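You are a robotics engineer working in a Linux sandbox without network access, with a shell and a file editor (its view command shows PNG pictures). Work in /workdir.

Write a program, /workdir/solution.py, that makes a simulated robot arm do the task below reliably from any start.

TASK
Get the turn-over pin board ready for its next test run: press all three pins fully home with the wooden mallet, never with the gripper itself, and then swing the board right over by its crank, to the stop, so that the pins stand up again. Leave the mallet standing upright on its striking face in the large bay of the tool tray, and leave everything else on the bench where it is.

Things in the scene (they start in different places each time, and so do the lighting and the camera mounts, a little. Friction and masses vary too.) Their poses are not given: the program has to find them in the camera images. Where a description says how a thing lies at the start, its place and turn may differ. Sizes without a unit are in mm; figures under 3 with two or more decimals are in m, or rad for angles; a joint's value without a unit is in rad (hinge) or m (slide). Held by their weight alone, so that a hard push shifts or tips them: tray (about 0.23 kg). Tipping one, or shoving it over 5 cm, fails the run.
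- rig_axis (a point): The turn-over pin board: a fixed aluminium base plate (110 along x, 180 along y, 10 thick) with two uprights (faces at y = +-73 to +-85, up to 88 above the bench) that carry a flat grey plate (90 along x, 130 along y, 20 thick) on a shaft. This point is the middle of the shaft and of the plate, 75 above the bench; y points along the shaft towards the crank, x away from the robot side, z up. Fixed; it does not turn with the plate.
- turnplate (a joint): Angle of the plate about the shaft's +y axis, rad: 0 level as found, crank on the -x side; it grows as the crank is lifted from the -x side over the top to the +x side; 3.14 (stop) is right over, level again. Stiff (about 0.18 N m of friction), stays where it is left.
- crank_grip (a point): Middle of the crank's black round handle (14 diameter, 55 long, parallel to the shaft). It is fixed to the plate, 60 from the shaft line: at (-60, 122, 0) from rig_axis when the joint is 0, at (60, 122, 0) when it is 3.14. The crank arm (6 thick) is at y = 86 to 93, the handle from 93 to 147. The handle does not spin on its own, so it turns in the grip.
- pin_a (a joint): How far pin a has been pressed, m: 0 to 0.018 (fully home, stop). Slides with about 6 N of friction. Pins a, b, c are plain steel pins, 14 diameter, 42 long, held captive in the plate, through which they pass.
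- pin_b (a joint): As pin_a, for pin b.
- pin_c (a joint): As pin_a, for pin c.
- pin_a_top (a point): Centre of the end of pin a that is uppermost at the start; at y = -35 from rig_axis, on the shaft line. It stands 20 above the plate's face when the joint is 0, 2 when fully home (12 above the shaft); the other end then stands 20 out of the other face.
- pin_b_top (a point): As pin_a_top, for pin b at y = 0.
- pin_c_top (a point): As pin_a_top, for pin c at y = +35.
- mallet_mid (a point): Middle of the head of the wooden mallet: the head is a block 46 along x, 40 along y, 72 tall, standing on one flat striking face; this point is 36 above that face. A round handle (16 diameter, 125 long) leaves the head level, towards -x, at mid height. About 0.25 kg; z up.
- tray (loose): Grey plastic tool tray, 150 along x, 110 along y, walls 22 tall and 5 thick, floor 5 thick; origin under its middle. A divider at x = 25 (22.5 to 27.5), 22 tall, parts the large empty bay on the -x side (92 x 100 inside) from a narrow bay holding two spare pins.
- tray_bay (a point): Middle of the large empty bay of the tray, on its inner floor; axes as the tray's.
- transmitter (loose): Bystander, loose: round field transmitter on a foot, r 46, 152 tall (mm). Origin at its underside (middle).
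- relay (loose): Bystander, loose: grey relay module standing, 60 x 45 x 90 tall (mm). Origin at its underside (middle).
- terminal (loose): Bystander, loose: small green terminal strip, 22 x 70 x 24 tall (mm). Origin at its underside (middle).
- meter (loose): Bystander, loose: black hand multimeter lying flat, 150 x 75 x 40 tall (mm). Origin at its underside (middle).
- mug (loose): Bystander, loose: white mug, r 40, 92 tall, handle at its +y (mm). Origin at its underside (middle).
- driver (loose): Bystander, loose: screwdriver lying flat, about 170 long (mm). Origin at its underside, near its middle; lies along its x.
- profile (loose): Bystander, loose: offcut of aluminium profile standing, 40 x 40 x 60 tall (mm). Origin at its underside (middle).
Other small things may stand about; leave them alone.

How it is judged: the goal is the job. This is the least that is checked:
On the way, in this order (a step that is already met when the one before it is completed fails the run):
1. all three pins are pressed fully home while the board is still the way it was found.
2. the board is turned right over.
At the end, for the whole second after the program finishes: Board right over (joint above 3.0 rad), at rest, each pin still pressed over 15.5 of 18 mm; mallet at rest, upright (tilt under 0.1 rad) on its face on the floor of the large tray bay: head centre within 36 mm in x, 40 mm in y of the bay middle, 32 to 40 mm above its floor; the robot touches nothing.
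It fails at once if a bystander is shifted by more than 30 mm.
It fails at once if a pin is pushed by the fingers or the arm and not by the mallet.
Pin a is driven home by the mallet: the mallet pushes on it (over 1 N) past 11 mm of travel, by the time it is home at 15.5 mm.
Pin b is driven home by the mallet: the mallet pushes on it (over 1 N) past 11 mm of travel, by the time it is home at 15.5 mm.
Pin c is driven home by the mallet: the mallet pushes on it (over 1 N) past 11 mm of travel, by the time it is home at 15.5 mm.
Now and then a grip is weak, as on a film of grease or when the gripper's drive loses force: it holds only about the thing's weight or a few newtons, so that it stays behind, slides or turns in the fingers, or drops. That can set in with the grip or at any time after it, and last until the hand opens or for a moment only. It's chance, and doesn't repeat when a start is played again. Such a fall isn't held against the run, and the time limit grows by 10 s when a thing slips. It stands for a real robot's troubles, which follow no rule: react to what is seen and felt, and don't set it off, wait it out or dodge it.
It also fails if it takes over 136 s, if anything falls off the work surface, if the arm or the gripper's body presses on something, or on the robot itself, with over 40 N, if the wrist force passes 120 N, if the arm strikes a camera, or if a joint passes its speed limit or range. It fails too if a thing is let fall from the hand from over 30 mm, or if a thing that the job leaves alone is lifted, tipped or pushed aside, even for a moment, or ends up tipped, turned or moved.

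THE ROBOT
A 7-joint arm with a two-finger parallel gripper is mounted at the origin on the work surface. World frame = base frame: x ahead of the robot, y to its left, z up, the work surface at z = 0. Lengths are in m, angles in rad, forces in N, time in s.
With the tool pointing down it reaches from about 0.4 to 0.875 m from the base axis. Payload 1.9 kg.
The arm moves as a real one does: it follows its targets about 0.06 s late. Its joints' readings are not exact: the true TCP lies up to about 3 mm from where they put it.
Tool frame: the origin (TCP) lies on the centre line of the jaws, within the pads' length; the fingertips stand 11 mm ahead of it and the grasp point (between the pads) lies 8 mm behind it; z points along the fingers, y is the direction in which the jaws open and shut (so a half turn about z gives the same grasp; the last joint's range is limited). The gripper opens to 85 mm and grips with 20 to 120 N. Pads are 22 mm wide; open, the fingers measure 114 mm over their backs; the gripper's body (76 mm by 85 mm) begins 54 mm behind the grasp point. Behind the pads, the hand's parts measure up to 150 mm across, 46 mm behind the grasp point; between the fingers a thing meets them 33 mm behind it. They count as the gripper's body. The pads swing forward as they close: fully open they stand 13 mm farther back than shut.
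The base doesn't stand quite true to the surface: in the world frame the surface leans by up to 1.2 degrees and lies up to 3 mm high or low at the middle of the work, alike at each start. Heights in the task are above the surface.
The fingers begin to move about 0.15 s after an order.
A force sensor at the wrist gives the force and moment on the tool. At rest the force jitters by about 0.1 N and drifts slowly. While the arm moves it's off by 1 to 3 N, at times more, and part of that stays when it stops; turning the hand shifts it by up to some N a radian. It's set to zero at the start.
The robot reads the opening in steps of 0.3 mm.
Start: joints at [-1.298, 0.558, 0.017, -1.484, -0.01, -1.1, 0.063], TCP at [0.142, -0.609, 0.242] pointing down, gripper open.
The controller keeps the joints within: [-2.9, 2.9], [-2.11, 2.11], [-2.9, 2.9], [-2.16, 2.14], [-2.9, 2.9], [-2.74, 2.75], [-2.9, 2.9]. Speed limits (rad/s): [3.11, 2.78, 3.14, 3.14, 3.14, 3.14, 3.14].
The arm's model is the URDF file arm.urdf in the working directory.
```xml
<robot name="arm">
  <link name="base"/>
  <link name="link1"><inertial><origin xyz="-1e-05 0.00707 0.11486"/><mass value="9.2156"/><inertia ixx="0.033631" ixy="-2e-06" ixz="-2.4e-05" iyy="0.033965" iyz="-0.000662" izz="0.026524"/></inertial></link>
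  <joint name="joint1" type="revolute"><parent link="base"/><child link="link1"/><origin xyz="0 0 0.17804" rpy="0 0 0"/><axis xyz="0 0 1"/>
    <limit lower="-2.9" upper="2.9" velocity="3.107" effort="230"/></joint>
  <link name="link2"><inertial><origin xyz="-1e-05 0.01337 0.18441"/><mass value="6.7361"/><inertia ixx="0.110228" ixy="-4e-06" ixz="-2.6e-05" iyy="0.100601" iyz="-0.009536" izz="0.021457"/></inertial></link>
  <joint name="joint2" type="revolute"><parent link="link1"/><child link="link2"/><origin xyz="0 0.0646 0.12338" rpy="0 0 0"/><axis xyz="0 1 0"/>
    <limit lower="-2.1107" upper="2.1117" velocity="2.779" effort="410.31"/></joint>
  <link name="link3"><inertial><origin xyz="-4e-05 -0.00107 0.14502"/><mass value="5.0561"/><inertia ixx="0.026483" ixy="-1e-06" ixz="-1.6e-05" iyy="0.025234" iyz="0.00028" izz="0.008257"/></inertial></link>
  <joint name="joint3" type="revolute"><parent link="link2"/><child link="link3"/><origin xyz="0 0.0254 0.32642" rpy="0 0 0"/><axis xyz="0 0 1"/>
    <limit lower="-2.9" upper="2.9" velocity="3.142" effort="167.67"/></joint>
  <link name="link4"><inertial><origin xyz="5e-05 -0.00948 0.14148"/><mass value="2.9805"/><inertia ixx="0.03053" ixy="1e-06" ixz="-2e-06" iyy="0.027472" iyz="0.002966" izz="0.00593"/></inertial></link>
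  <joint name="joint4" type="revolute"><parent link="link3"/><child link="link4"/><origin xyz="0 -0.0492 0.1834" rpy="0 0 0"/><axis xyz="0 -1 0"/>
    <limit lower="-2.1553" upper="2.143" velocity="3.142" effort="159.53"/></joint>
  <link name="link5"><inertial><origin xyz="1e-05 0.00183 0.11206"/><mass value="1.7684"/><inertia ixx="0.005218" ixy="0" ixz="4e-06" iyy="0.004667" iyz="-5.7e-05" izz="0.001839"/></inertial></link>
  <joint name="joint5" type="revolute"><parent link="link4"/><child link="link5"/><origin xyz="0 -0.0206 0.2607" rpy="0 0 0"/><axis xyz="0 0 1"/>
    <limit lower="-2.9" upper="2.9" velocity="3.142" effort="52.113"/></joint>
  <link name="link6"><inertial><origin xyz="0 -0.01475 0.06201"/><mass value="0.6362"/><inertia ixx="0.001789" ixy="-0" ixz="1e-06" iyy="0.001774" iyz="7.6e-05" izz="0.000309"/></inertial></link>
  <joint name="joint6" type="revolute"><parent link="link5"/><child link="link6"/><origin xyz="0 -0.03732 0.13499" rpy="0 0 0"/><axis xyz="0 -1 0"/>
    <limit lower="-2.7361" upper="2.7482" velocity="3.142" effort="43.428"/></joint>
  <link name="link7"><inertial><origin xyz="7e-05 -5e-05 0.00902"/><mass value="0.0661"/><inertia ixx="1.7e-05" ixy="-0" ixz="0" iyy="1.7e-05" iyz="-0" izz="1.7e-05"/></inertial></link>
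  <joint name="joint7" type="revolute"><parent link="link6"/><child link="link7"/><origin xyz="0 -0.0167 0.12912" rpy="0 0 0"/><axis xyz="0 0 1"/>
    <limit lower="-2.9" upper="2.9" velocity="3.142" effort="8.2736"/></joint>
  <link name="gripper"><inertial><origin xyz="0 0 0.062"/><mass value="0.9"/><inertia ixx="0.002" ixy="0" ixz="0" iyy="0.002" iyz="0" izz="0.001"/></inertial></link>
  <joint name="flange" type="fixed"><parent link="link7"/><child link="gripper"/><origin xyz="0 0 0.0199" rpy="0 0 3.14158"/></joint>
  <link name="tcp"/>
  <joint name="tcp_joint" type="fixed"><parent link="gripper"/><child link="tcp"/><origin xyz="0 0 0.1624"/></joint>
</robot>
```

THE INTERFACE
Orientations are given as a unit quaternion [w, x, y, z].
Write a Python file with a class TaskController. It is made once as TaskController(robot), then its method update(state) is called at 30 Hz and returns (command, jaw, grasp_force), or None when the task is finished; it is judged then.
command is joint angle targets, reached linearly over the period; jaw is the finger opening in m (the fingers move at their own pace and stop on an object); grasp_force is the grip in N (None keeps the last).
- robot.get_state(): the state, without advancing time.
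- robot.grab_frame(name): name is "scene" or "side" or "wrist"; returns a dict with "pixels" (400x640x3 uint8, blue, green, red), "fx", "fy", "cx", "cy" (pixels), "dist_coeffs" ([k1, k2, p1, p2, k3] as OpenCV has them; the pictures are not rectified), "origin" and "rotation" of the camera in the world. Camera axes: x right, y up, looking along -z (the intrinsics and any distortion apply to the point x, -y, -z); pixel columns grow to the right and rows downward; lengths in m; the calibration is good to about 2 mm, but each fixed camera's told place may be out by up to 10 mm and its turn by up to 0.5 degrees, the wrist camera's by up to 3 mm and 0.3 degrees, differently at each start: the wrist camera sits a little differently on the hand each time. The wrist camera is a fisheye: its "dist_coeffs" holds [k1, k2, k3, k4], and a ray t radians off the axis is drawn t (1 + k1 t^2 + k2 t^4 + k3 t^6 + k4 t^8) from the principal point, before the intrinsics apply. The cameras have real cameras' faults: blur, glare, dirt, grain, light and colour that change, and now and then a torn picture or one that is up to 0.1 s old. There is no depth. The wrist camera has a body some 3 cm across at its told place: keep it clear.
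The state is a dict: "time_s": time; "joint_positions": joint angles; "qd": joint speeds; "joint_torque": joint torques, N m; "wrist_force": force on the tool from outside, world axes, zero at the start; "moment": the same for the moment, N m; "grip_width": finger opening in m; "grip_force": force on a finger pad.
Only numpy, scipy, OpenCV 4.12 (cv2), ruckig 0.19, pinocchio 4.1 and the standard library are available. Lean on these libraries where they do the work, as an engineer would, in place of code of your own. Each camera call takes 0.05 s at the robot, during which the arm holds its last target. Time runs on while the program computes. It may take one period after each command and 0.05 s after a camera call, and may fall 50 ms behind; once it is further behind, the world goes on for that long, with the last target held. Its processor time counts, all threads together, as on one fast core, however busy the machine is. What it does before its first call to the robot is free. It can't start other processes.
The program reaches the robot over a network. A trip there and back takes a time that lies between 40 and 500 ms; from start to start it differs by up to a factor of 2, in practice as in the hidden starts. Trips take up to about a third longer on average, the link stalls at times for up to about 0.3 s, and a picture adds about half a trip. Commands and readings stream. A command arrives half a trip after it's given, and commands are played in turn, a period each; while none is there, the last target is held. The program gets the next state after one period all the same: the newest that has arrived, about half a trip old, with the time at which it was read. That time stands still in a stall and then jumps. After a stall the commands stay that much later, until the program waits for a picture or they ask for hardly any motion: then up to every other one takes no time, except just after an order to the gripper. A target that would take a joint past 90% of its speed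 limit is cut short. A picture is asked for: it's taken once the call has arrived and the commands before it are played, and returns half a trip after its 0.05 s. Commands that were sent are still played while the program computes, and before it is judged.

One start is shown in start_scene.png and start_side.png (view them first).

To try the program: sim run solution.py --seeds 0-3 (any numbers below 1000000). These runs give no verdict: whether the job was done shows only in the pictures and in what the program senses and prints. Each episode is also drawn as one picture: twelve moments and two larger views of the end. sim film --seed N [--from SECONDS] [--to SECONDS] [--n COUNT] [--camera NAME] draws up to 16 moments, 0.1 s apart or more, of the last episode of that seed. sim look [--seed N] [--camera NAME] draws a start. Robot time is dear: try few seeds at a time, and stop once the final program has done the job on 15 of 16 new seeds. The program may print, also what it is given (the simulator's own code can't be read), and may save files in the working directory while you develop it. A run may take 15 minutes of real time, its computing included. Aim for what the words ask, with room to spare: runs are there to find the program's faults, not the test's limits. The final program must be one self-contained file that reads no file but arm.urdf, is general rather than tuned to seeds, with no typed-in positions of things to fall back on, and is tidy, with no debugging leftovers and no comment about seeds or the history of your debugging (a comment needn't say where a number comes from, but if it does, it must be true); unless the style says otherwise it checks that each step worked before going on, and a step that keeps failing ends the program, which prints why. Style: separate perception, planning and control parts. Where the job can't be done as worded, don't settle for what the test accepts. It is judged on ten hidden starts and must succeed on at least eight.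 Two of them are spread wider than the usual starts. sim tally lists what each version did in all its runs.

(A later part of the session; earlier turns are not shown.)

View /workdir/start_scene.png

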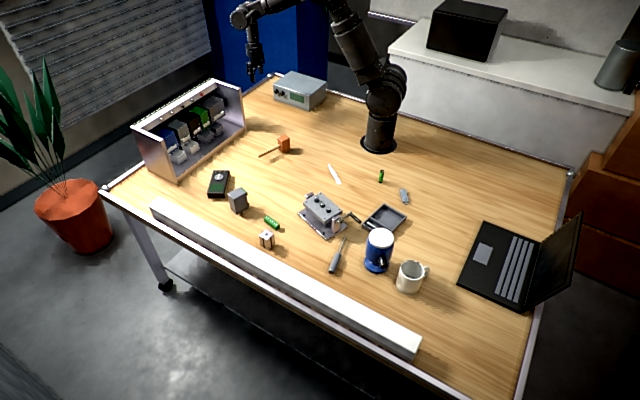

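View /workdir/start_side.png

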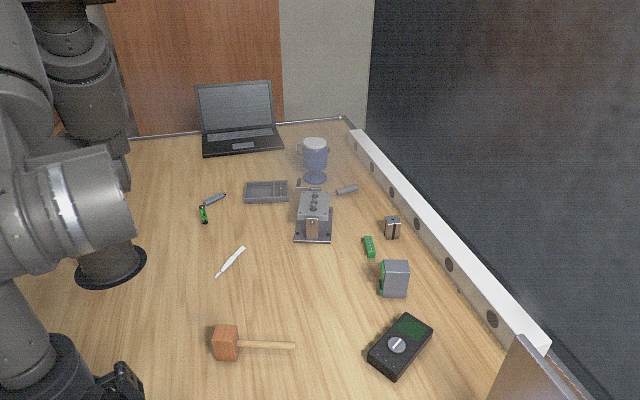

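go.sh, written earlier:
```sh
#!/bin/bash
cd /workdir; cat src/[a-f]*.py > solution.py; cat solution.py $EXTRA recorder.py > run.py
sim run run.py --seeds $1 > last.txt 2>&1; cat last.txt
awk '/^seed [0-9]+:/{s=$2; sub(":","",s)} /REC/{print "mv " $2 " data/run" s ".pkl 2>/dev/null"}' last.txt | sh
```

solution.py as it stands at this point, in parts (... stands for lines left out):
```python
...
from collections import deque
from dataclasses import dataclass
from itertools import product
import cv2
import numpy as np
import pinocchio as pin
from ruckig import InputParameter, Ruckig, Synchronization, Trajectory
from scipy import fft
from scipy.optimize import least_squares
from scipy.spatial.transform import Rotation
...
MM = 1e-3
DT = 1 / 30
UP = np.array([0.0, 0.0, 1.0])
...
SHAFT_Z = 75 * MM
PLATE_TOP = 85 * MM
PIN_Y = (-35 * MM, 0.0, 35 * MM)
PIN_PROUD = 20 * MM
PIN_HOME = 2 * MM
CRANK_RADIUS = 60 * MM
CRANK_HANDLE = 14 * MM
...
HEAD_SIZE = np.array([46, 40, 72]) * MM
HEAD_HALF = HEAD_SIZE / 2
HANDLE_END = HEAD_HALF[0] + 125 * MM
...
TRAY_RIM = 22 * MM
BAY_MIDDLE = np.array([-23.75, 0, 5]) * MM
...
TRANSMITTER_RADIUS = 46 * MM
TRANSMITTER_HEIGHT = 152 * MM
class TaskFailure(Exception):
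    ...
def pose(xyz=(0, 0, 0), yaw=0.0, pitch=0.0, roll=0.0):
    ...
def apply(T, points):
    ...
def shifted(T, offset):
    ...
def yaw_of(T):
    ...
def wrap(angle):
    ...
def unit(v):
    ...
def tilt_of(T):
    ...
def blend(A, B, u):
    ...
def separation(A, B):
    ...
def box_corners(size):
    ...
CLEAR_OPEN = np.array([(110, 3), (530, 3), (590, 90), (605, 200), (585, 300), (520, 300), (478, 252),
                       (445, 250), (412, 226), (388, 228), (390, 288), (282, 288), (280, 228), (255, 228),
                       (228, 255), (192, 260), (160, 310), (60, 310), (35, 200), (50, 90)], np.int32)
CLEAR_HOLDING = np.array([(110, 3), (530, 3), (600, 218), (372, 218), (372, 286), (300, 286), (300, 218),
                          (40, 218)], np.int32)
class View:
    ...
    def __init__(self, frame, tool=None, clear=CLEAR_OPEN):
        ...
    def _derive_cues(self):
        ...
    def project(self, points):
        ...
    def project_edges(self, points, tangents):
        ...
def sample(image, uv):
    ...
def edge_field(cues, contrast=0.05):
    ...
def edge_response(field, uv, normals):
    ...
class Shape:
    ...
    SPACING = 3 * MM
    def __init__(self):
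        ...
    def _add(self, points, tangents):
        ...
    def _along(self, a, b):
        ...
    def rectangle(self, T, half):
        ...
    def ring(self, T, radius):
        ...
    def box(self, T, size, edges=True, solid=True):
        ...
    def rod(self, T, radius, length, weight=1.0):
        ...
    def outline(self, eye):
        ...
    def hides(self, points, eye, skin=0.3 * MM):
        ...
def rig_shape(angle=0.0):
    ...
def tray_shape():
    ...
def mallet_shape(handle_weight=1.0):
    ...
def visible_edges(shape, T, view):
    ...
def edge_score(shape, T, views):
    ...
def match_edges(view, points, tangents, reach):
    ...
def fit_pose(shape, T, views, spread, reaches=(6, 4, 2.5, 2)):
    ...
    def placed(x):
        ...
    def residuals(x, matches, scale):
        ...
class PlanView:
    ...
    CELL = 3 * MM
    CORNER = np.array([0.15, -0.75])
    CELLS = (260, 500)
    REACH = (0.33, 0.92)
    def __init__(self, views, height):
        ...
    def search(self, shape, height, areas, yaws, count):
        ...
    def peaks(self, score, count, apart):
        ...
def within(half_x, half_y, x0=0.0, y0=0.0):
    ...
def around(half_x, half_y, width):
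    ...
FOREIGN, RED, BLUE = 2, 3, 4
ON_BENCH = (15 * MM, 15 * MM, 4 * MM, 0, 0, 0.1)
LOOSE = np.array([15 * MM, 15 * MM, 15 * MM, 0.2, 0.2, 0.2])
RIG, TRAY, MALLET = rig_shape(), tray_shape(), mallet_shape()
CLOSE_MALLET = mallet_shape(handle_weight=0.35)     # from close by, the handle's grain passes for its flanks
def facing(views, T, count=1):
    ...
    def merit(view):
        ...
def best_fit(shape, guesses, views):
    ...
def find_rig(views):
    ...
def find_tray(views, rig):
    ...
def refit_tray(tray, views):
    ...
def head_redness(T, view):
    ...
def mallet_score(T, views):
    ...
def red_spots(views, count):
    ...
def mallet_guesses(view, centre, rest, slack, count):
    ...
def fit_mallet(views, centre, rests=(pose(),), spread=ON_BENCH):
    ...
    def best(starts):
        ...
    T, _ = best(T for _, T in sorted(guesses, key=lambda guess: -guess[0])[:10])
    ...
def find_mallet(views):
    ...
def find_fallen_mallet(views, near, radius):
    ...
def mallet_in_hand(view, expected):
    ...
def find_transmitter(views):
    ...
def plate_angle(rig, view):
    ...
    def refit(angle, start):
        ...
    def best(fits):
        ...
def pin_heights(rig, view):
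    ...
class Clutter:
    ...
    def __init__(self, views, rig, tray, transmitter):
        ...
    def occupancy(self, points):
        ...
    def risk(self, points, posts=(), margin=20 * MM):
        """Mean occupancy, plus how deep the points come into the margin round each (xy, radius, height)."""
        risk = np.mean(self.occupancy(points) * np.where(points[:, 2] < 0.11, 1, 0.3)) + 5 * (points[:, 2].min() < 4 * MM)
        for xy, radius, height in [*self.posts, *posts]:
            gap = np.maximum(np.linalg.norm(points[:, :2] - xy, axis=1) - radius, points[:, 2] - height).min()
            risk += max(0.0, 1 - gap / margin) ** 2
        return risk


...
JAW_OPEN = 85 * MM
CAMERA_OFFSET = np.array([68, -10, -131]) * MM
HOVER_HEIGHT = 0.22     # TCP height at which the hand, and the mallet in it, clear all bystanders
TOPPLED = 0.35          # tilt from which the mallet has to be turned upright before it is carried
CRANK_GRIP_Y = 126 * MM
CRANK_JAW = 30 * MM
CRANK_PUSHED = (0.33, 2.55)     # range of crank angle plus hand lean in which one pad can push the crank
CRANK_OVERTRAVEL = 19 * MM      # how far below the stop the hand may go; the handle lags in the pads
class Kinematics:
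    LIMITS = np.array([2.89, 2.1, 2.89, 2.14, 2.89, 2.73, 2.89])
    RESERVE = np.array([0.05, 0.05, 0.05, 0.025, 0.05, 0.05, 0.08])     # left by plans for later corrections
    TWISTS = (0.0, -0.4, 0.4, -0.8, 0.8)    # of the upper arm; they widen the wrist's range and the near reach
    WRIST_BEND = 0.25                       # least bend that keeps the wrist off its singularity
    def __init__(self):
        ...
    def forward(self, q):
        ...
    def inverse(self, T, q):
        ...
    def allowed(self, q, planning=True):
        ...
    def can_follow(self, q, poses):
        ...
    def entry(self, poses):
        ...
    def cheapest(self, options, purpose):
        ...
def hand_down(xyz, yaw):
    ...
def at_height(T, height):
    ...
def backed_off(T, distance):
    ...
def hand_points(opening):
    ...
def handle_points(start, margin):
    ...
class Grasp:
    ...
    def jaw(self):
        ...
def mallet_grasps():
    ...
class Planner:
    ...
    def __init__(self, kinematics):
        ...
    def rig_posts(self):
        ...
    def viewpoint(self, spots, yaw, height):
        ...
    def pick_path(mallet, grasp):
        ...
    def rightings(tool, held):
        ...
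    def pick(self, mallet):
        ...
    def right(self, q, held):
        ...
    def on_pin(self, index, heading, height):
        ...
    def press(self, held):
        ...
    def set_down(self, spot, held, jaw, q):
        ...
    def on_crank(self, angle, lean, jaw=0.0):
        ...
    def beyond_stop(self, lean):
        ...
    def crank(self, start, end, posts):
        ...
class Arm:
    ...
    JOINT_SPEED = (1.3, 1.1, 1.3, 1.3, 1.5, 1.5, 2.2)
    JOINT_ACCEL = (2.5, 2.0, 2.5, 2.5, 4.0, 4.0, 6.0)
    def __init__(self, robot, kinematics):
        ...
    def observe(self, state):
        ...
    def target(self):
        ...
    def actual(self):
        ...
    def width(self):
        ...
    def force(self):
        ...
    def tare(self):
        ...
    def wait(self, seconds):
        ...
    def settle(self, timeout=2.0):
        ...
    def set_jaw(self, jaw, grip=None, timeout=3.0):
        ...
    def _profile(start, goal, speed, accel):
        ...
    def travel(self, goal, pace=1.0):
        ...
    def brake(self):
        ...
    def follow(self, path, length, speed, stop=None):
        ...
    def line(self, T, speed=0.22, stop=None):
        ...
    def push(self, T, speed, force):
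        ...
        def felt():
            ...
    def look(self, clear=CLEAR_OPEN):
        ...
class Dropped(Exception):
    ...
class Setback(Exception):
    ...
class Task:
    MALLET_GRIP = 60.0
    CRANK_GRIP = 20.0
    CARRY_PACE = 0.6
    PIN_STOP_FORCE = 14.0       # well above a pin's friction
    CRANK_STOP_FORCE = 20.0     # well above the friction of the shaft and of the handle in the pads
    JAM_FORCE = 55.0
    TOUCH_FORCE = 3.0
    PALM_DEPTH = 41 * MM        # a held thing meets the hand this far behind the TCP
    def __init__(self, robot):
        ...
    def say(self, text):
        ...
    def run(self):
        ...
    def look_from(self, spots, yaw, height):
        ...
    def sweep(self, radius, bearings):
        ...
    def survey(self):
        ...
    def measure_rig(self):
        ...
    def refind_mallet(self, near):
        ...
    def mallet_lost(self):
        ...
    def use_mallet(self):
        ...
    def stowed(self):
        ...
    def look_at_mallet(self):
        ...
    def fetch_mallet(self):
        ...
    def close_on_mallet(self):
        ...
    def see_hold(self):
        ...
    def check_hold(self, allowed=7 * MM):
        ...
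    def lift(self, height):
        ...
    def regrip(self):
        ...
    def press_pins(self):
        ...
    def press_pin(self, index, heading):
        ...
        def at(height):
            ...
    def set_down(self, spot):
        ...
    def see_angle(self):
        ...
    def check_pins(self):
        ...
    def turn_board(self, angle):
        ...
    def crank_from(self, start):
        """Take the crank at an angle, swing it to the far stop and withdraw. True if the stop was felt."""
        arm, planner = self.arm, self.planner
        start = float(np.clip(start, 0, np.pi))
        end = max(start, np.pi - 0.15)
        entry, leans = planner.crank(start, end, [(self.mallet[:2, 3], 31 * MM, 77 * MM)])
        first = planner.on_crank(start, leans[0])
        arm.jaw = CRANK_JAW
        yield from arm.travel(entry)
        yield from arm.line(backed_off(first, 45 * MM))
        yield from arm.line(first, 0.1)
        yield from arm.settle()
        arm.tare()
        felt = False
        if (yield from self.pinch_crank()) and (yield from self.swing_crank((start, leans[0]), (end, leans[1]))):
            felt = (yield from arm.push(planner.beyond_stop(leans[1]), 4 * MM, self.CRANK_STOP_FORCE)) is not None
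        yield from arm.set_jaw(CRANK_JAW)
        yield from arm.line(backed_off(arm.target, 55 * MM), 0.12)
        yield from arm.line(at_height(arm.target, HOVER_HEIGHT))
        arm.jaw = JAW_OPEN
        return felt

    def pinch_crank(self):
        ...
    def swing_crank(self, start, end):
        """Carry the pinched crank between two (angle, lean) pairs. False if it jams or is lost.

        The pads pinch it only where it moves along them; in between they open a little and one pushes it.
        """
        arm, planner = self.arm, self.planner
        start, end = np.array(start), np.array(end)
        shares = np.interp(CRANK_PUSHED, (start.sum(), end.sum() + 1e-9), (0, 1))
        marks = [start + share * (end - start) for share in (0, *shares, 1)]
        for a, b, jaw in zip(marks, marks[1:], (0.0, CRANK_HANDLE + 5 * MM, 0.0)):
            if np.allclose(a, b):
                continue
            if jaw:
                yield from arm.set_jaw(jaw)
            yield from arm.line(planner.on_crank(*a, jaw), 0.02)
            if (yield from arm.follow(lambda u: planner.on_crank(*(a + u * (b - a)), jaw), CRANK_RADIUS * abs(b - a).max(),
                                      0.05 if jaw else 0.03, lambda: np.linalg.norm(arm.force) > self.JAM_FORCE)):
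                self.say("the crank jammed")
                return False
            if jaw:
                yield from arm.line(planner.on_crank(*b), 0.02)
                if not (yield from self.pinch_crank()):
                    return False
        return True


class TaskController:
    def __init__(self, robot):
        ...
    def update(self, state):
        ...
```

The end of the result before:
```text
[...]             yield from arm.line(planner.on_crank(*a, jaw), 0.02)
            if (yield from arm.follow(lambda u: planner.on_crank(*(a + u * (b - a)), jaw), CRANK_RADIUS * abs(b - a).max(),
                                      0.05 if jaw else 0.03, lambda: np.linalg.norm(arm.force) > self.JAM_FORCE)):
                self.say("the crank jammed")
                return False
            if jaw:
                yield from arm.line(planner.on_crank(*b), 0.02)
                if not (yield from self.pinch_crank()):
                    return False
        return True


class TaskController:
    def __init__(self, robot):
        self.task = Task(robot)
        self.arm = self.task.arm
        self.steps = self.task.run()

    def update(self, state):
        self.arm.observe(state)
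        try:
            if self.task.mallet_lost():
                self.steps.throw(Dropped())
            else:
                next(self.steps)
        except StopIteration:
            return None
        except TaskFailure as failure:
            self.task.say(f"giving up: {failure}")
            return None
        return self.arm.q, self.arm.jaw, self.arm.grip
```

```bash
cd /workdir && awk 'length>120{print FILENAME": "FNR": "length}' src/*.py; python3 - <<'E'
import re,ast
s=open('solution.py').read()
t=ast.parse(s)
names=set()
for n in ast.walk(t):
    if isinstance(n,(ast.FunctionDef,ast.ClassDef)): names.add(n.name)
    if isinstance(n,ast.Name) and isinstance(n.ctx,ast.Store): names.add(n.id)
    if isinstance(n,ast.Attribute) and isinstance(n.ctx,ast.Store): names.add(n.attr)
    if isinstance(n,ast.alias): names.add(n.asname or n.name)
for n in sorted(names):
    if len(re.findall(r'\b'+n+r'\b',s))<2: print('once',n)
E
cat go.sh; cat recorder.py; sim tally | tail -30
```

```text
src/c_models.py: 484: 122
src/f_task.py: 396: 123
once TaskController
once current_position
once max_acceleration
once max_jerk
once max_velocity
once synchronization
once target_position
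once update
#!/bin/bash
cd /workdir; cat src/[a-f]*.py > solution.py; cat solution.py $EXTRA recorder.py > run.py
sim run run.py --seeds $1 > last.txt 2>&1; cat last.txt
awk '/^seed [0-9]+:/{s=$2; sub(":","",s)} /REC/{print "mv " $2 " data/run" s ".pkl 2>/dev/null"}' last.txt | sh


import pickle as _pk, os as _os, time as _time
_Base = TaskController
class _Rob:
    def __init__(s, r, o): s.r, s.o = r, o
    def get_state(s): return s.r.get_state()
    def grab_frame(s, n):
        f = s.r.grab_frame(n); g = dict(f); g['t'] = s.r.get_state()['time_s']; g['q'] = s.o.arm.q.copy(); g['jaw']=s.o.arm.jaw; s.o._fr.append(g); return f
class TaskController(_Base):
    def __init__(s, robot):
        s._fr, s._log = [], []
        np.set_printoptions(precision=4, suppress=True, linewidth=200, legacy='1.25')
        super().__init__(_Rob(robot, s)); s._name = 'data/r_%d.pkl' % int(_time.time()*1000 % 1e9)
    def _save(s):
        _pk.dump((s._fr, s._log), open(s._name, 'wb'))
    def update(s, st):
        try: out = super().update(st)
        except Exception:
            s._save(); print('REC', s._name); raise
        s._log.append((st, s.arm.q.copy(), s.arm.jaw, s.arm.force_zero.copy()))
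        if len(s._log) == 1: print('REC', s._name)
        if out is None or np.linalg.norm(st['wrist_force']) > 70 and len(s._log) % 5 == 0: s._save()
        return out
versions 1-3: 11 runs
version 4, run.py: 1 runs, on seeds 3; peak wrist force 40 N, highest fall 0 mm, largest shift of a thing to be left alone 0 mm
version 5, run.py: 1 runs, on seeds 15; peak wrist force 64 N, highest fall 0 mm, largest shift of a thing to be left alone 0 mm
version 6, run.py: 4 runs, on seeds 0-2,15; peak wrist force 80 N, highest fall 0 mm, largest shift of a thing to be left alone 0 mm
version 7, run.py: 4 runs, on seeds 5,8,12,14; peak wrist force 49 N, highest fall 0 mm, largest shift of a thing to be left alone 0 mm
version 8, run.py: 4 runs, on seeds 20-23; peak wrist force 46 N, highest fall 121 mm, largest shift of a thing to be left alone 19 mm
version 9, run.py: 8 runs, on seeds 30-37; peak wrist force 46 N, highest fall 0 mm, largest shift of a thing to be left alone 0 mm
version 10, run.py: 1 runs, on seeds 40; peak wrist force 40 N, highest fall 0 mm, largest shift of a thing to be left alone 0 mm
version 11, run.py: 1 runs, on seeds 41; peak wrist force 40 N, highest fall 0 mm, largest shift of a thing to be left alone 0 mm
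version 12, run.py: 1 runs, on seeds 42; peak wrist force 38 N, highest fall 0 mm, largest shift of a thing to be left alone 0 mm
version 13, run.py: 1 runs, on seeds 43; peak wrist force 46 N, highest fall 70 mm, largest shift of a thing to be left alone 0 mm
version 14, run.py: 1 runs, on seeds 44; peak wrist force 30 N, highest fall 0 mm, largest shift of a thing to be left alone 0 mm
version 15, run.py: 2 runs, on seeds 50-51; peak wrist force 42 N, highest fall 0 mm, largest shift of a thing to be left alone 0 mm
The program as it stands hasn't run.
```

```bash
cd /workdir && python3 - <<'E'
def sub(f,a,b):
    s=open(f).read(); assert s.count(a)==1,(f,a); open(f,'w').write(s.replace(a,b))
sub('src/c_models.py','''        risk = np.mean(self.occupancy(points) * np.where(points[:, 2] < 0.11, 1, 0.3)) + 5 * (points[:, 2].min() < 4 * MM)
''','''        risk = np.mean(self.occupancy(points) * np.where(points[:, 2] < 0.11, 1, 0.3))
        risk += 5 * (points[:, 2].min() < 4 * MM)
''')
sub('src/f_task.py','''            if (yield from arm.follow(lambda u: planner.on_crank(*(a + u * (b - a)), jaw), CRANK_RADIUS * abs(b - a).max(),
                                      0.05 if jaw else 0.03, lambda: np.linalg.norm(arm.force) > self.JAM_FORCE)):
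''','''            length, speed = CRANK_RADIUS * abs(b - a).max(), 0.05 if jaw else 0.03
            if (yield from arm.follow(lambda u: planner.on_crank(*(a + u * (b - a)), jaw), length, speed,
                                      lambda: np.linalg.norm(arm.force) > self.JAM_FORCE)):
''')
E
cat src/[a-f]*.py > solution.py; sim run solution.py --seeds 15,100-106 2>&1 | tee v1.txt
```

```text
seed 15: ran (95.88 s, 4.28 s of it while the program computed)
  peaks (forces smoothed over 0.04 s; joint_speed as a share of its limit): {'wrist_N': 47.44, 'joint_speed': 0.68}
  printed:
    [  6.1 s] match: board 0.59, tray 0.80, mallet 0.88
    [ 27.8 s] pin c: stop felt -1.8 mm from where it was expected
    [ 33.5 s] pin b: stop felt -1.7 mm from where it was expected
    [ 39.2 s] pin a: stop felt -1.9 mm from where it was expected
    [ 52.5 s] the mallet stands in the bay
    [ 55.5 s] plate at -0.03 rad, pins seen [1. 1. 1.] mm above it
    [ 76.4 s] plate at 2.20 rad, stop felt
    [ 93.6 s] plate at 3.12 rad, stop felt
    [ 93.6 s] done
seed 100: ran (77.13 s, 3.89 s of it while the program computed)
  peaks (forces smoothed over 0.04 s; joint_speed as a share of its limit): {'wrist_N': 40.05, 'joint_speed': 0.68}
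  printed:
    [  6.2 s] match: board 0.64, tray 0.78, mallet 0.96
    [ 29.5 s] pin c: stop felt -2.4 mm from where it was expected
    [ 35.1 s] pin b: stop felt -1.8 mm from where it was expected
    [ 41.0 s] pin a: stop felt -1.8 mm from where it was expected
    [ 53.5 s] the mallet stands in the bay
    [ 55.8 s] plate at -0.03 rad, pins seen [2.5 2.  1.5] mm above it
    [ 74.9 s] plate at 3.12 rad, stop felt
    [ 74.9 s] done
seed 101: ran (81.08 s, 3.73 s of it while the program computed)
  peaks (forces smoothed over 0.04 s; joint_speed as a share of its limit): {'wrist_N': 39.2, 'joint_speed': 0.68}
  printed:
    [  6.3 s] match: board 0.62, tray 0.86, mallet 1.00
    [ 29.4 s] pin c: stop felt -0.8 mm from where it was expected
    [ 35.1 s] pin b: stop felt -0.2 mm from where it was expected
    [ 40.8 s] pin a: stop felt -0.0 mm from where it was expected
    [ 55.6 s] the mallet stands in the bay
    [ 58.9 s] plate at 0.00 rad, pins seen [1. 1. 2.] mm above it
    [ 78.7 s] plate at 3.14 rad, stop felt
    [ 78.7 s] done
seed 102: ran (81.13 s, 3.77 s of it while the program computed)
  peaks (forces smoothed over 0.04 s; joint_speed as a share of its limit): {'wrist_N': 42.44, 'joint_speed': 0.68}
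  printed:
    [  6.2 s] match: board 0.60, tray 0.81, mallet 0.90
    [ 30.3 s] pin c: stop felt -0.3 mm from where it was expected
    [ 35.7 s] pin b: stop felt +0.8 mm from where it was expected
    [ 41.4 s] pin a: stop felt +1.4 mm from where it was expected
    [ 55.7 s] the mallet stands in the bay
    [ 59.3 s] plate at -0.03 rad, pins seen [1.5 1.  1.5] mm above it
    [ 78.8 s] plate at 3.14 rad, stop felt
    [ 78.8 s] done
seed 103: ran (83.11 s, 3.6 s of it while the program computed)
  peaks (forces smoothed over 0.04 s; joint_speed as a share of its limit): {'wrist_N': 47.2, 'joint_speed': 0.68}
  printed:
    [  6.3 s] match: board 0.64, tray 0.71, mallet 1.03
    [ 32.6 s] pin c: stop felt -0.1 mm from where it was expected
    [ 38.6 s] pin b: stop felt +0.2 mm from where it was expected
    [ 44.6 s] pin a: stop felt +0.5 mm from where it was expected
    [ 58.6 s] the mallet stands in the bay
    [ 60.6 s] plate at -0.03 rad, pins seen [1. 1. 1.] mm above it
    [ 80.7 s] plate at 3.14 rad, stop felt
    [ 80.7 s] done
seed 104: ran (84.54 s, 4.16 s of it while the program computed)
  peaks (forces smoothed over 0.04 s; joint_speed as a share of its limit): {'wrist_N': 37.3, 'joint_speed': 0.68}
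  printed:
    [  6.0 s] match: board 0.70, tray 0.81, mallet 0.91
    [ 31.8 s] pin c: stop felt -10.7 mm from where it was expected
    [ 33.1 s] the mallet has slid 11 mm and turned 0.00 rad in the hand
    [ 33.1 s] taking a new grip
    [ 43.2 s] pin b: stop felt -3.0 mm from where it was expected
    [ 48.8 s] pin a: stop felt -2.3 mm from where it was expected
    [ 60.8 s] the mallet stands in the bay
    [ 62.8 s] plate at 0.00 rad, pins seen [1. 1. 1.] mm above it
    [ 82.3 s] plate at 3.14 rad, stop felt
    [ 82.3 s] done
seed 105: ran (85.03 s, 4.1 s of it while the program computed)
  peaks (forces smoothed over 0.04 s; joint_speed as a share of its limit): {'wrist_N': 38.58, 'joint_speed': 0.68}
  printed:
    [  6.2 s] match: board 0.60, tray 0.81, mallet 0.68
    [ 19.9 s] the mallet has slid 9 mm and turned 0.00 rad in the hand
    [ 22.1 s] taking a new grip
    [ 36.1 s] pin c: stop felt -0.4 mm from where it was expected
    [ 41.8 s] pin b: stop felt -0.2 mm from where it was expected
    [ 47.5 s] pin a: stop felt -0.1 mm from where it was expected
    [ 60.4 s] the mallet stands in the bay
    [ 62.6 s] plate at 0.00 rad, pins seen [2.5 1.5 2. ] mm above it
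    [ 82.8 s] plate at 3.14 rad, stop felt
    [ 82.8 s] done
seed 106: ran (81.51 s, 3.58 s of it while the program computed)
  peaks (forces smoothed over 0.04 s; joint_speed as a share of its limit): {'wrist_N': 40.24, 'joint_speed': 0.68}
  printed:
    [  6.2 s] match: board 0.66, tray 0.78, mallet 0.71
    [ 32.2 s] pin c: stop felt +0.1 mm from where it was expected
    [ 37.9 s] pin b: stop felt +0.1 mm from where it was expected
    [ 43.9 s] pin a: stop felt +0.2 mm from where it was expected
    [ 56.7 s] the mallet stands in the bay
    [ 59.6 s] plate at -0.03 rad, pins seen [1. 1. 1.] mm above it
    [ 79.2 s] plate at 3.12 rad, stop felt
    [ 79.2 s] done
seed 15 drawn, picture: /workdir/pics/film_48_15.png
seed 100 drawn, picture: /workdir/pics/film_48_100.png
seed 101 drawn, picture: /workdir/pics/film_48_101.png
seed 102 drawn, picture: /workdir/pics/film_48_102.png
seed 103 drawn, picture: /workdir/pics/film_48_103.png
seed 104 drawn, picture: /workdir/pics/film_48_104.png
seed 105 drawn, picture: /workdir/pics/film_48_105.png
seed 106 drawn, picture: /workdir/pics/film_48_106.png
8 run
```

View /workdir/pics/film_48_15.png

```bash
cd /workdir && sim film --seed 15 --from 62 --to 77 --n 16 --camera side; sim tally | tail -3
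```

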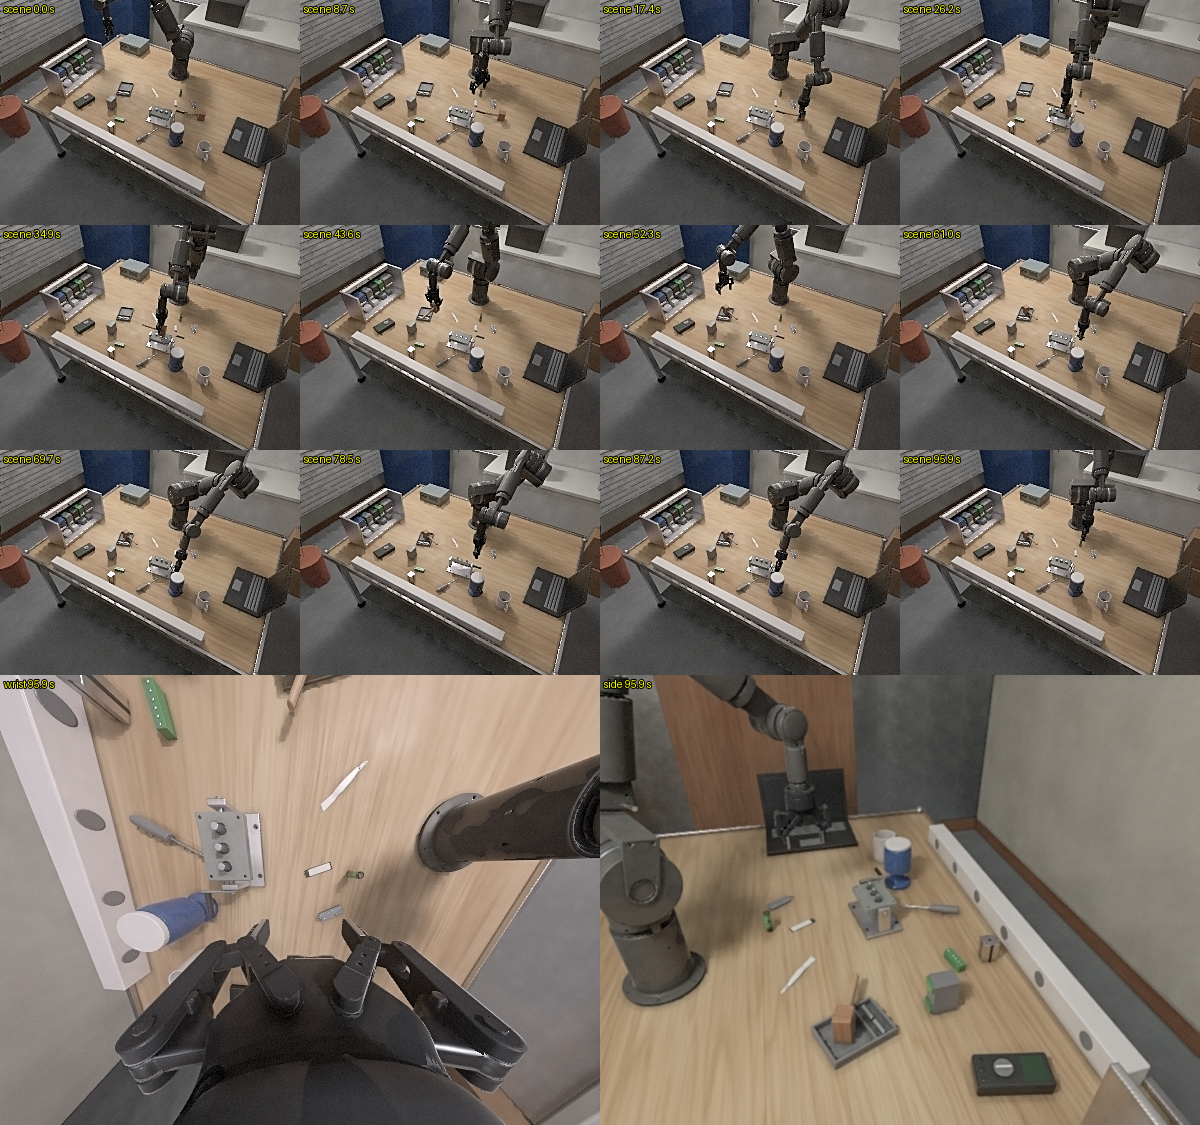

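```text
picture: /workdir/pics/part_3_15.png
version 14, run.py: 1 runs, on seeds 44; peak wrist force 30 N, highest fall 0 mm, largest shift of a thing to be left alone 0 mm
version 15, run.py: 2 runs, on seeds 50-51; peak wrist force 42 N, highest fall 0 mm, largest shift of a thing to be left alone 0 mm
version 16, solution.py as it stands: 8 runs, on seeds 15,100-106; peak wrist force 47 N, highest fall 0 mm, largest shift of a thing to be left alone 0 mm
```

View /workdir/pics/part_3_15.png

```bash
cd /workdir && sim film --seed 15 --from 68 --to 75.5 --n 16 --camera wrist; cat an.py
```

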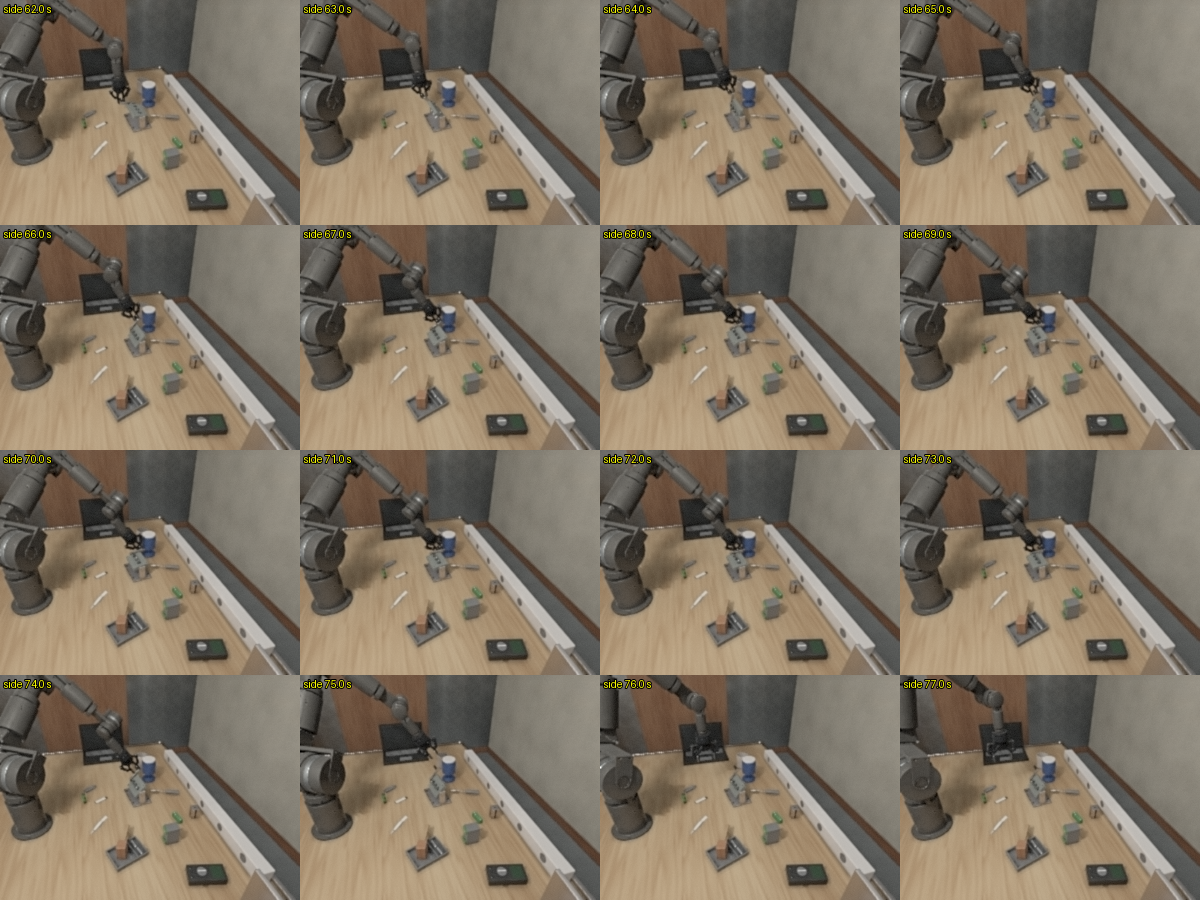

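```text
picture: /workdir/pics/part_4_15.png
exec(open('dev.py').read())
K=Kinematics()
def load(s): return pickle.load(open(f'data/run{s}.pkl','rb'))
def dump(log,a,b,n=3):
    for st,q,j,z in [l for l in log if a<=l[0]['time_s']<=b][::n]:
        print('%.2f'%st['time_s'],np.round(K.forward(q)[:3,3]*1e3,1),np.round(K.forward(st['joint_positions'])[:3,3]*1e3,1),np.round(st['wrist_force']-z,1),np.round(st['moment'],2),'w %.1f f %.0f'%(st['grip_width']*1e3,st['grip_force']))
def phases(s):
    fr,log=load(s); t=np.array([l[0]['time_s'] for l in log]); F=np.array([l[0]['wrist_force']-l[3] for l in log]); w=np.array([l[0]['grip_width'] for l in log])
    m=(w>.036)&(w<.05)&(np.array([l[2] for l in log])==0); c=w<.02
    print(s,'mallet peak %.0f'%np.linalg.norm(F[m],axis=1).max(),'crank',np.round(np.linalg.norm(F[c],axis=1)[::9]).astype(int).tolist())
```

View /workdir/pics/part_4_15.png

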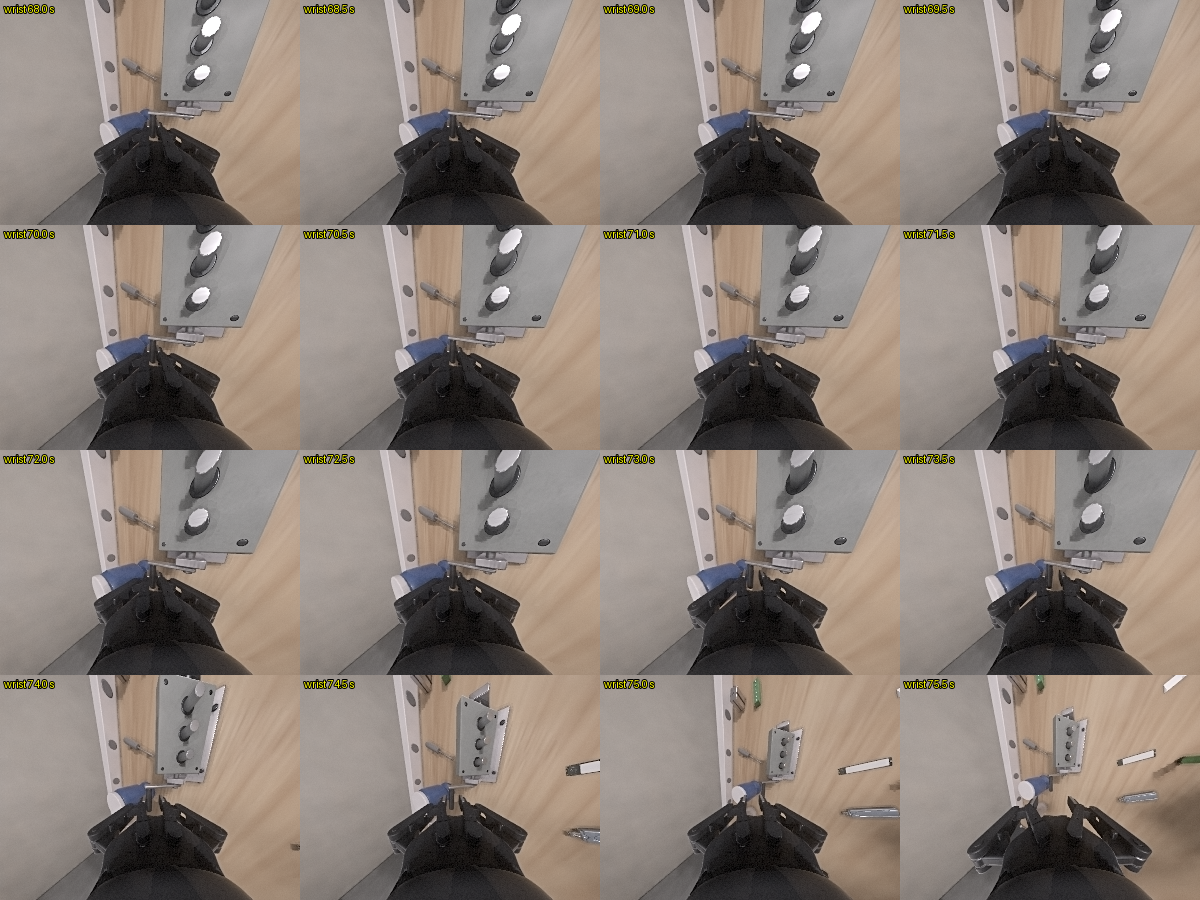

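```bash
cd /workdir && python3 - <<'E'
def sub(f,a,b):
    s=open(f).read(); assert s.count(a)==1,(f,a); open(f,'w').write(s.replace(a,b))
sub('src/f_task.py','''        felt = False
        if (yield from self.pinch_crank()) and (yield from self.swing_crank((start, leans[0]), (end, leans[1]))):
            felt = (yield from arm.push(planner.beyond_stop(leans[1]), 4 * MM, self.CRANK_STOP_FORCE)) is not None
        yield from arm.set_jaw(CRANK_JAW)
''','''        felt = False
        if (yield from self.pinch_crank()) and (yield from self.swing_crank((start, leans[0]), (end, leans[1]))):
            felt = (yield from arm.push(planner.beyond_stop(leans[1]), 4 * MM, self.CRANK_STOP_FORCE)) is not None
            yield from arm.set_jaw(CRANK_JAW)
            # Centre the pads on the handle: one that still bears on it would drag the crank back.
            yield from arm.line(planner.on_crank(np.pi, leans[1]), 0.04)
        else:
            yield from arm.set_jaw(CRANK_JAW)
''')
E
cat src/[a-f]*.py > solution.py; sim run solution.py --seeds 15,200-206 2>&1 | tee v2.txt;  sim film --seed 105 --from 15 --to 25 --n 16 --camera wrist
```

```text
seed 15: ran (79.23 s, 3.65 s of it while the program computed)
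  peaks (forces smoothed over 0.04 s; joint_speed as a share of its limit): {'wrist_N': 36.13, 'joint_speed': 0.68}
  printed:
    [  6.0 s] match: board 0.58, tray 0.81, mallet 0.88
    [ 27.7 s] pin c: stop felt -1.8 mm from where it was expected
    [ 33.4 s] pin b: stop felt -1.7 mm from where it was expected
    [ 39.0 s] pin a: stop felt -1.7 mm from where it was expected
    [ 52.3 s] the mallet stands in the bay
    [ 55.4 s] plate at -0.03 rad, pins seen [1. 1. 1.] mm above it
    [ 77.0 s] plate at 3.04 rad, stop felt
    [ 77.0 s] done
seed 200: ran (80.8 s, 3.66 s of it while the program computed)
  peaks (forces smoothed over 0.04 s; joint_speed as a share of its limit): {'wrist_N': 36.56, 'joint_speed': 0.68}
  printed:
    [  6.1 s] match: board 0.69, tray 0.75, mallet 0.92
    [ 30.8 s] pin c: stop felt -1.7 mm from where it was expected
    [ 36.4 s] pin b: stop felt -1.5 mm from where it was expected
    [ 42.0 s] pin a: stop felt -1.5 mm from where it was expected
    [ 55.7 s] the mallet stands in the bay
    [ 58.8 s] plate at -0.03 rad, pins seen [1.  1.  2.5] mm above it
    [ 78.6 s] plate at 3.12 rad, stop felt
    [ 78.6 s] done
seed 201: ran (79.28 s, 3.65 s of it while the program computed)
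  peaks (forces smoothed over 0.04 s; joint_speed as a share of its limit): {'wrist_N': 40.93, 'joint_speed': 0.68}
  printed:
    [  6.3 s] match: board 0.67, tray 0.81, mallet 0.90
    [ 31.4 s] pin c: stop felt +0.1 mm from where it was expected
    [ 37.0 s] pin b: stop felt +0.4 mm from where it was expected
    [ 42.8 s] pin a: stop felt +0.5 mm from where it was expected
    [ 55.2 s] the mallet stands in the bay
    [ 57.4 s] plate at -0.03 rad, pins seen [2.  1.5 1. ] mm above it
    [ 77.0 s] plate at 3.14 rad, stop felt
    [ 77.0 s] done
seed 202: ran (77.1 s, 3.67 s of it while the program computed)
  peaks (forces smoothed over 0.04 s; joint_speed as a share of its limit): {'wrist_N': 39.41, 'joint_speed': 0.68}
  printed:
    [  6.1 s] match: board 0.58, tray 0.82, mallet 0.94
    [ 28.1 s] pin c: stop felt -0.5 mm from where it was expected
    [ 33.7 s] pin b: stop felt -0.7 mm from where it was expected
    [ 39.3 s] pin a: stop felt -0.7 mm from where it was expected
    [ 53.1 s] the mallet stands in the bay
    [ 55.2 s] plate at 0.00 rad, pins seen [1. 1. 1.] mm above it
    [ 74.9 s] plate at 3.14 rad, stop felt
    [ 74.9 s] done
seed 203: ran (84.86 s, 3.48 s of it while the program computed)
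  peaks (forces smoothed over 0.04 s; joint_speed as a share of its limit): {'wrist_N': 38.2, 'joint_speed': 0.68}
  printed:
    [  6.4 s] match: board 0.66, tray 0.82, mallet 0.97
    [ 32.9 s] pin c: stop felt +0.1 mm from where it was expected
    [ 39.0 s] pin b: stop felt +0.4 mm from where it was expected
    [ 45.2 s] pin a: stop felt +0.5 mm from where it was expected
    [ 58.6 s] the mallet stands in the bay
    [ 61.4 s] plate at 0.00 rad, pins seen [1. 1. 1.] mm above it
    [ 82.4 s] plate at 3.12 rad, stop felt
    [ 82.4 s] done
seed 204: ran (79.8 s, 3.67 s of it while the program computed)
  peaks (forces smoothed over 0.04 s; joint_speed as a share of its limit): {'wrist_N': 46.57, 'joint_speed': 0.68}
  printed:
    [  6.3 s] match: board 0.64, tray 0.85, mallet 1.03
    [ 30.0 s] pin c: stop felt -0.5 mm from where it was expected
    [ 36.1 s] pin b: stop felt -1.0 mm from where it was expected
    [ 42.2 s] pin a: stop felt -1.2 mm from where it was expected
    [ 54.7 s] the mallet stands in the bay
    [ 57.3 s] plate at 0.00 rad, pins seen [1.5 2.  2. ] mm above it
    [ 77.4 s] plate at 3.14 rad, stop felt
    [ 77.4 s] done
seed 205: ran (87.99 s, 3.62 s of it while the program computed)
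  peaks (forces smoothed over 0.04 s; joint_speed as a share of its limit): {'wrist_N': 35.55, 'joint_speed': 0.68}
  printed:
    [  6.0 s] match: board 0.69, tray 0.84, mallet 0.94
    [ 34.4 s] pin c: stop felt -9.0 mm from where it was expected
    [ 35.8 s] the mallet has slid 8 mm and turned 0.00 rad in the hand
    [ 35.8 s] taking a new grip
    [ 45.8 s] pin b: stop felt -2.6 mm from where it was expected
    [ 51.9 s] pin a: stop felt -3.7 mm from where it was expected
    [ 63.6 s] the mallet stands in the bay
    [ 65.7 s] plate at 0.00 rad, pins seen [1. 1. 1.] mm above it
    [ 85.8 s] plate at 3.12 rad, stop felt
    [ 85.8 s] done
seed 206: ran (81.07 s, 3.63 s of it while the program computed)
  peaks (forces smoothed over 0.04 s; joint_speed as a share of its limit): {'wrist_N': 36.78, 'joint_speed': 0.68}
  printed:
    [  6.4 s] match: board 0.67, tray 0.83, mallet 0.92
    [ 29.9 s] pin c: stop felt -0.8 mm from where it was expected
    [ 36.1 s] pin b: stop felt -1.0 mm from where it was expected
    [ 42.1 s] pin a: stop felt -0.5 mm from where it was expected
    [ 55.3 s] the mallet stands in the bay
    [ 57.4 s] plate at 0.00 rad, pins seen [1.5 1.  1. ] mm above it
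    [ 78.6 s] plate at 3.14 rad, stop felt
    [ 78.6 s] done
seed 15 drawn, picture: /workdir/pics/film_56_15.png
seed 200 drawn, picture: /workdir/pics/film_56_200.png
seed 201 drawn, picture: /workdir/pics/film_56_201.png
seed 202 drawn, picture: /workdir/pics/film_56_202.png
seed 203 drawn, picture: /workdir/pics/film_56_203.png
seed 204 drawn, picture: /workdir/pics/film_56_204.png
seed 205 drawn, picture: /workdir/pics/film_56_205.png
seed 206 drawn, picture: /workdir/pics/film_56_206.png
8 run
picture: /workdir/pics/part_5_105.png
```

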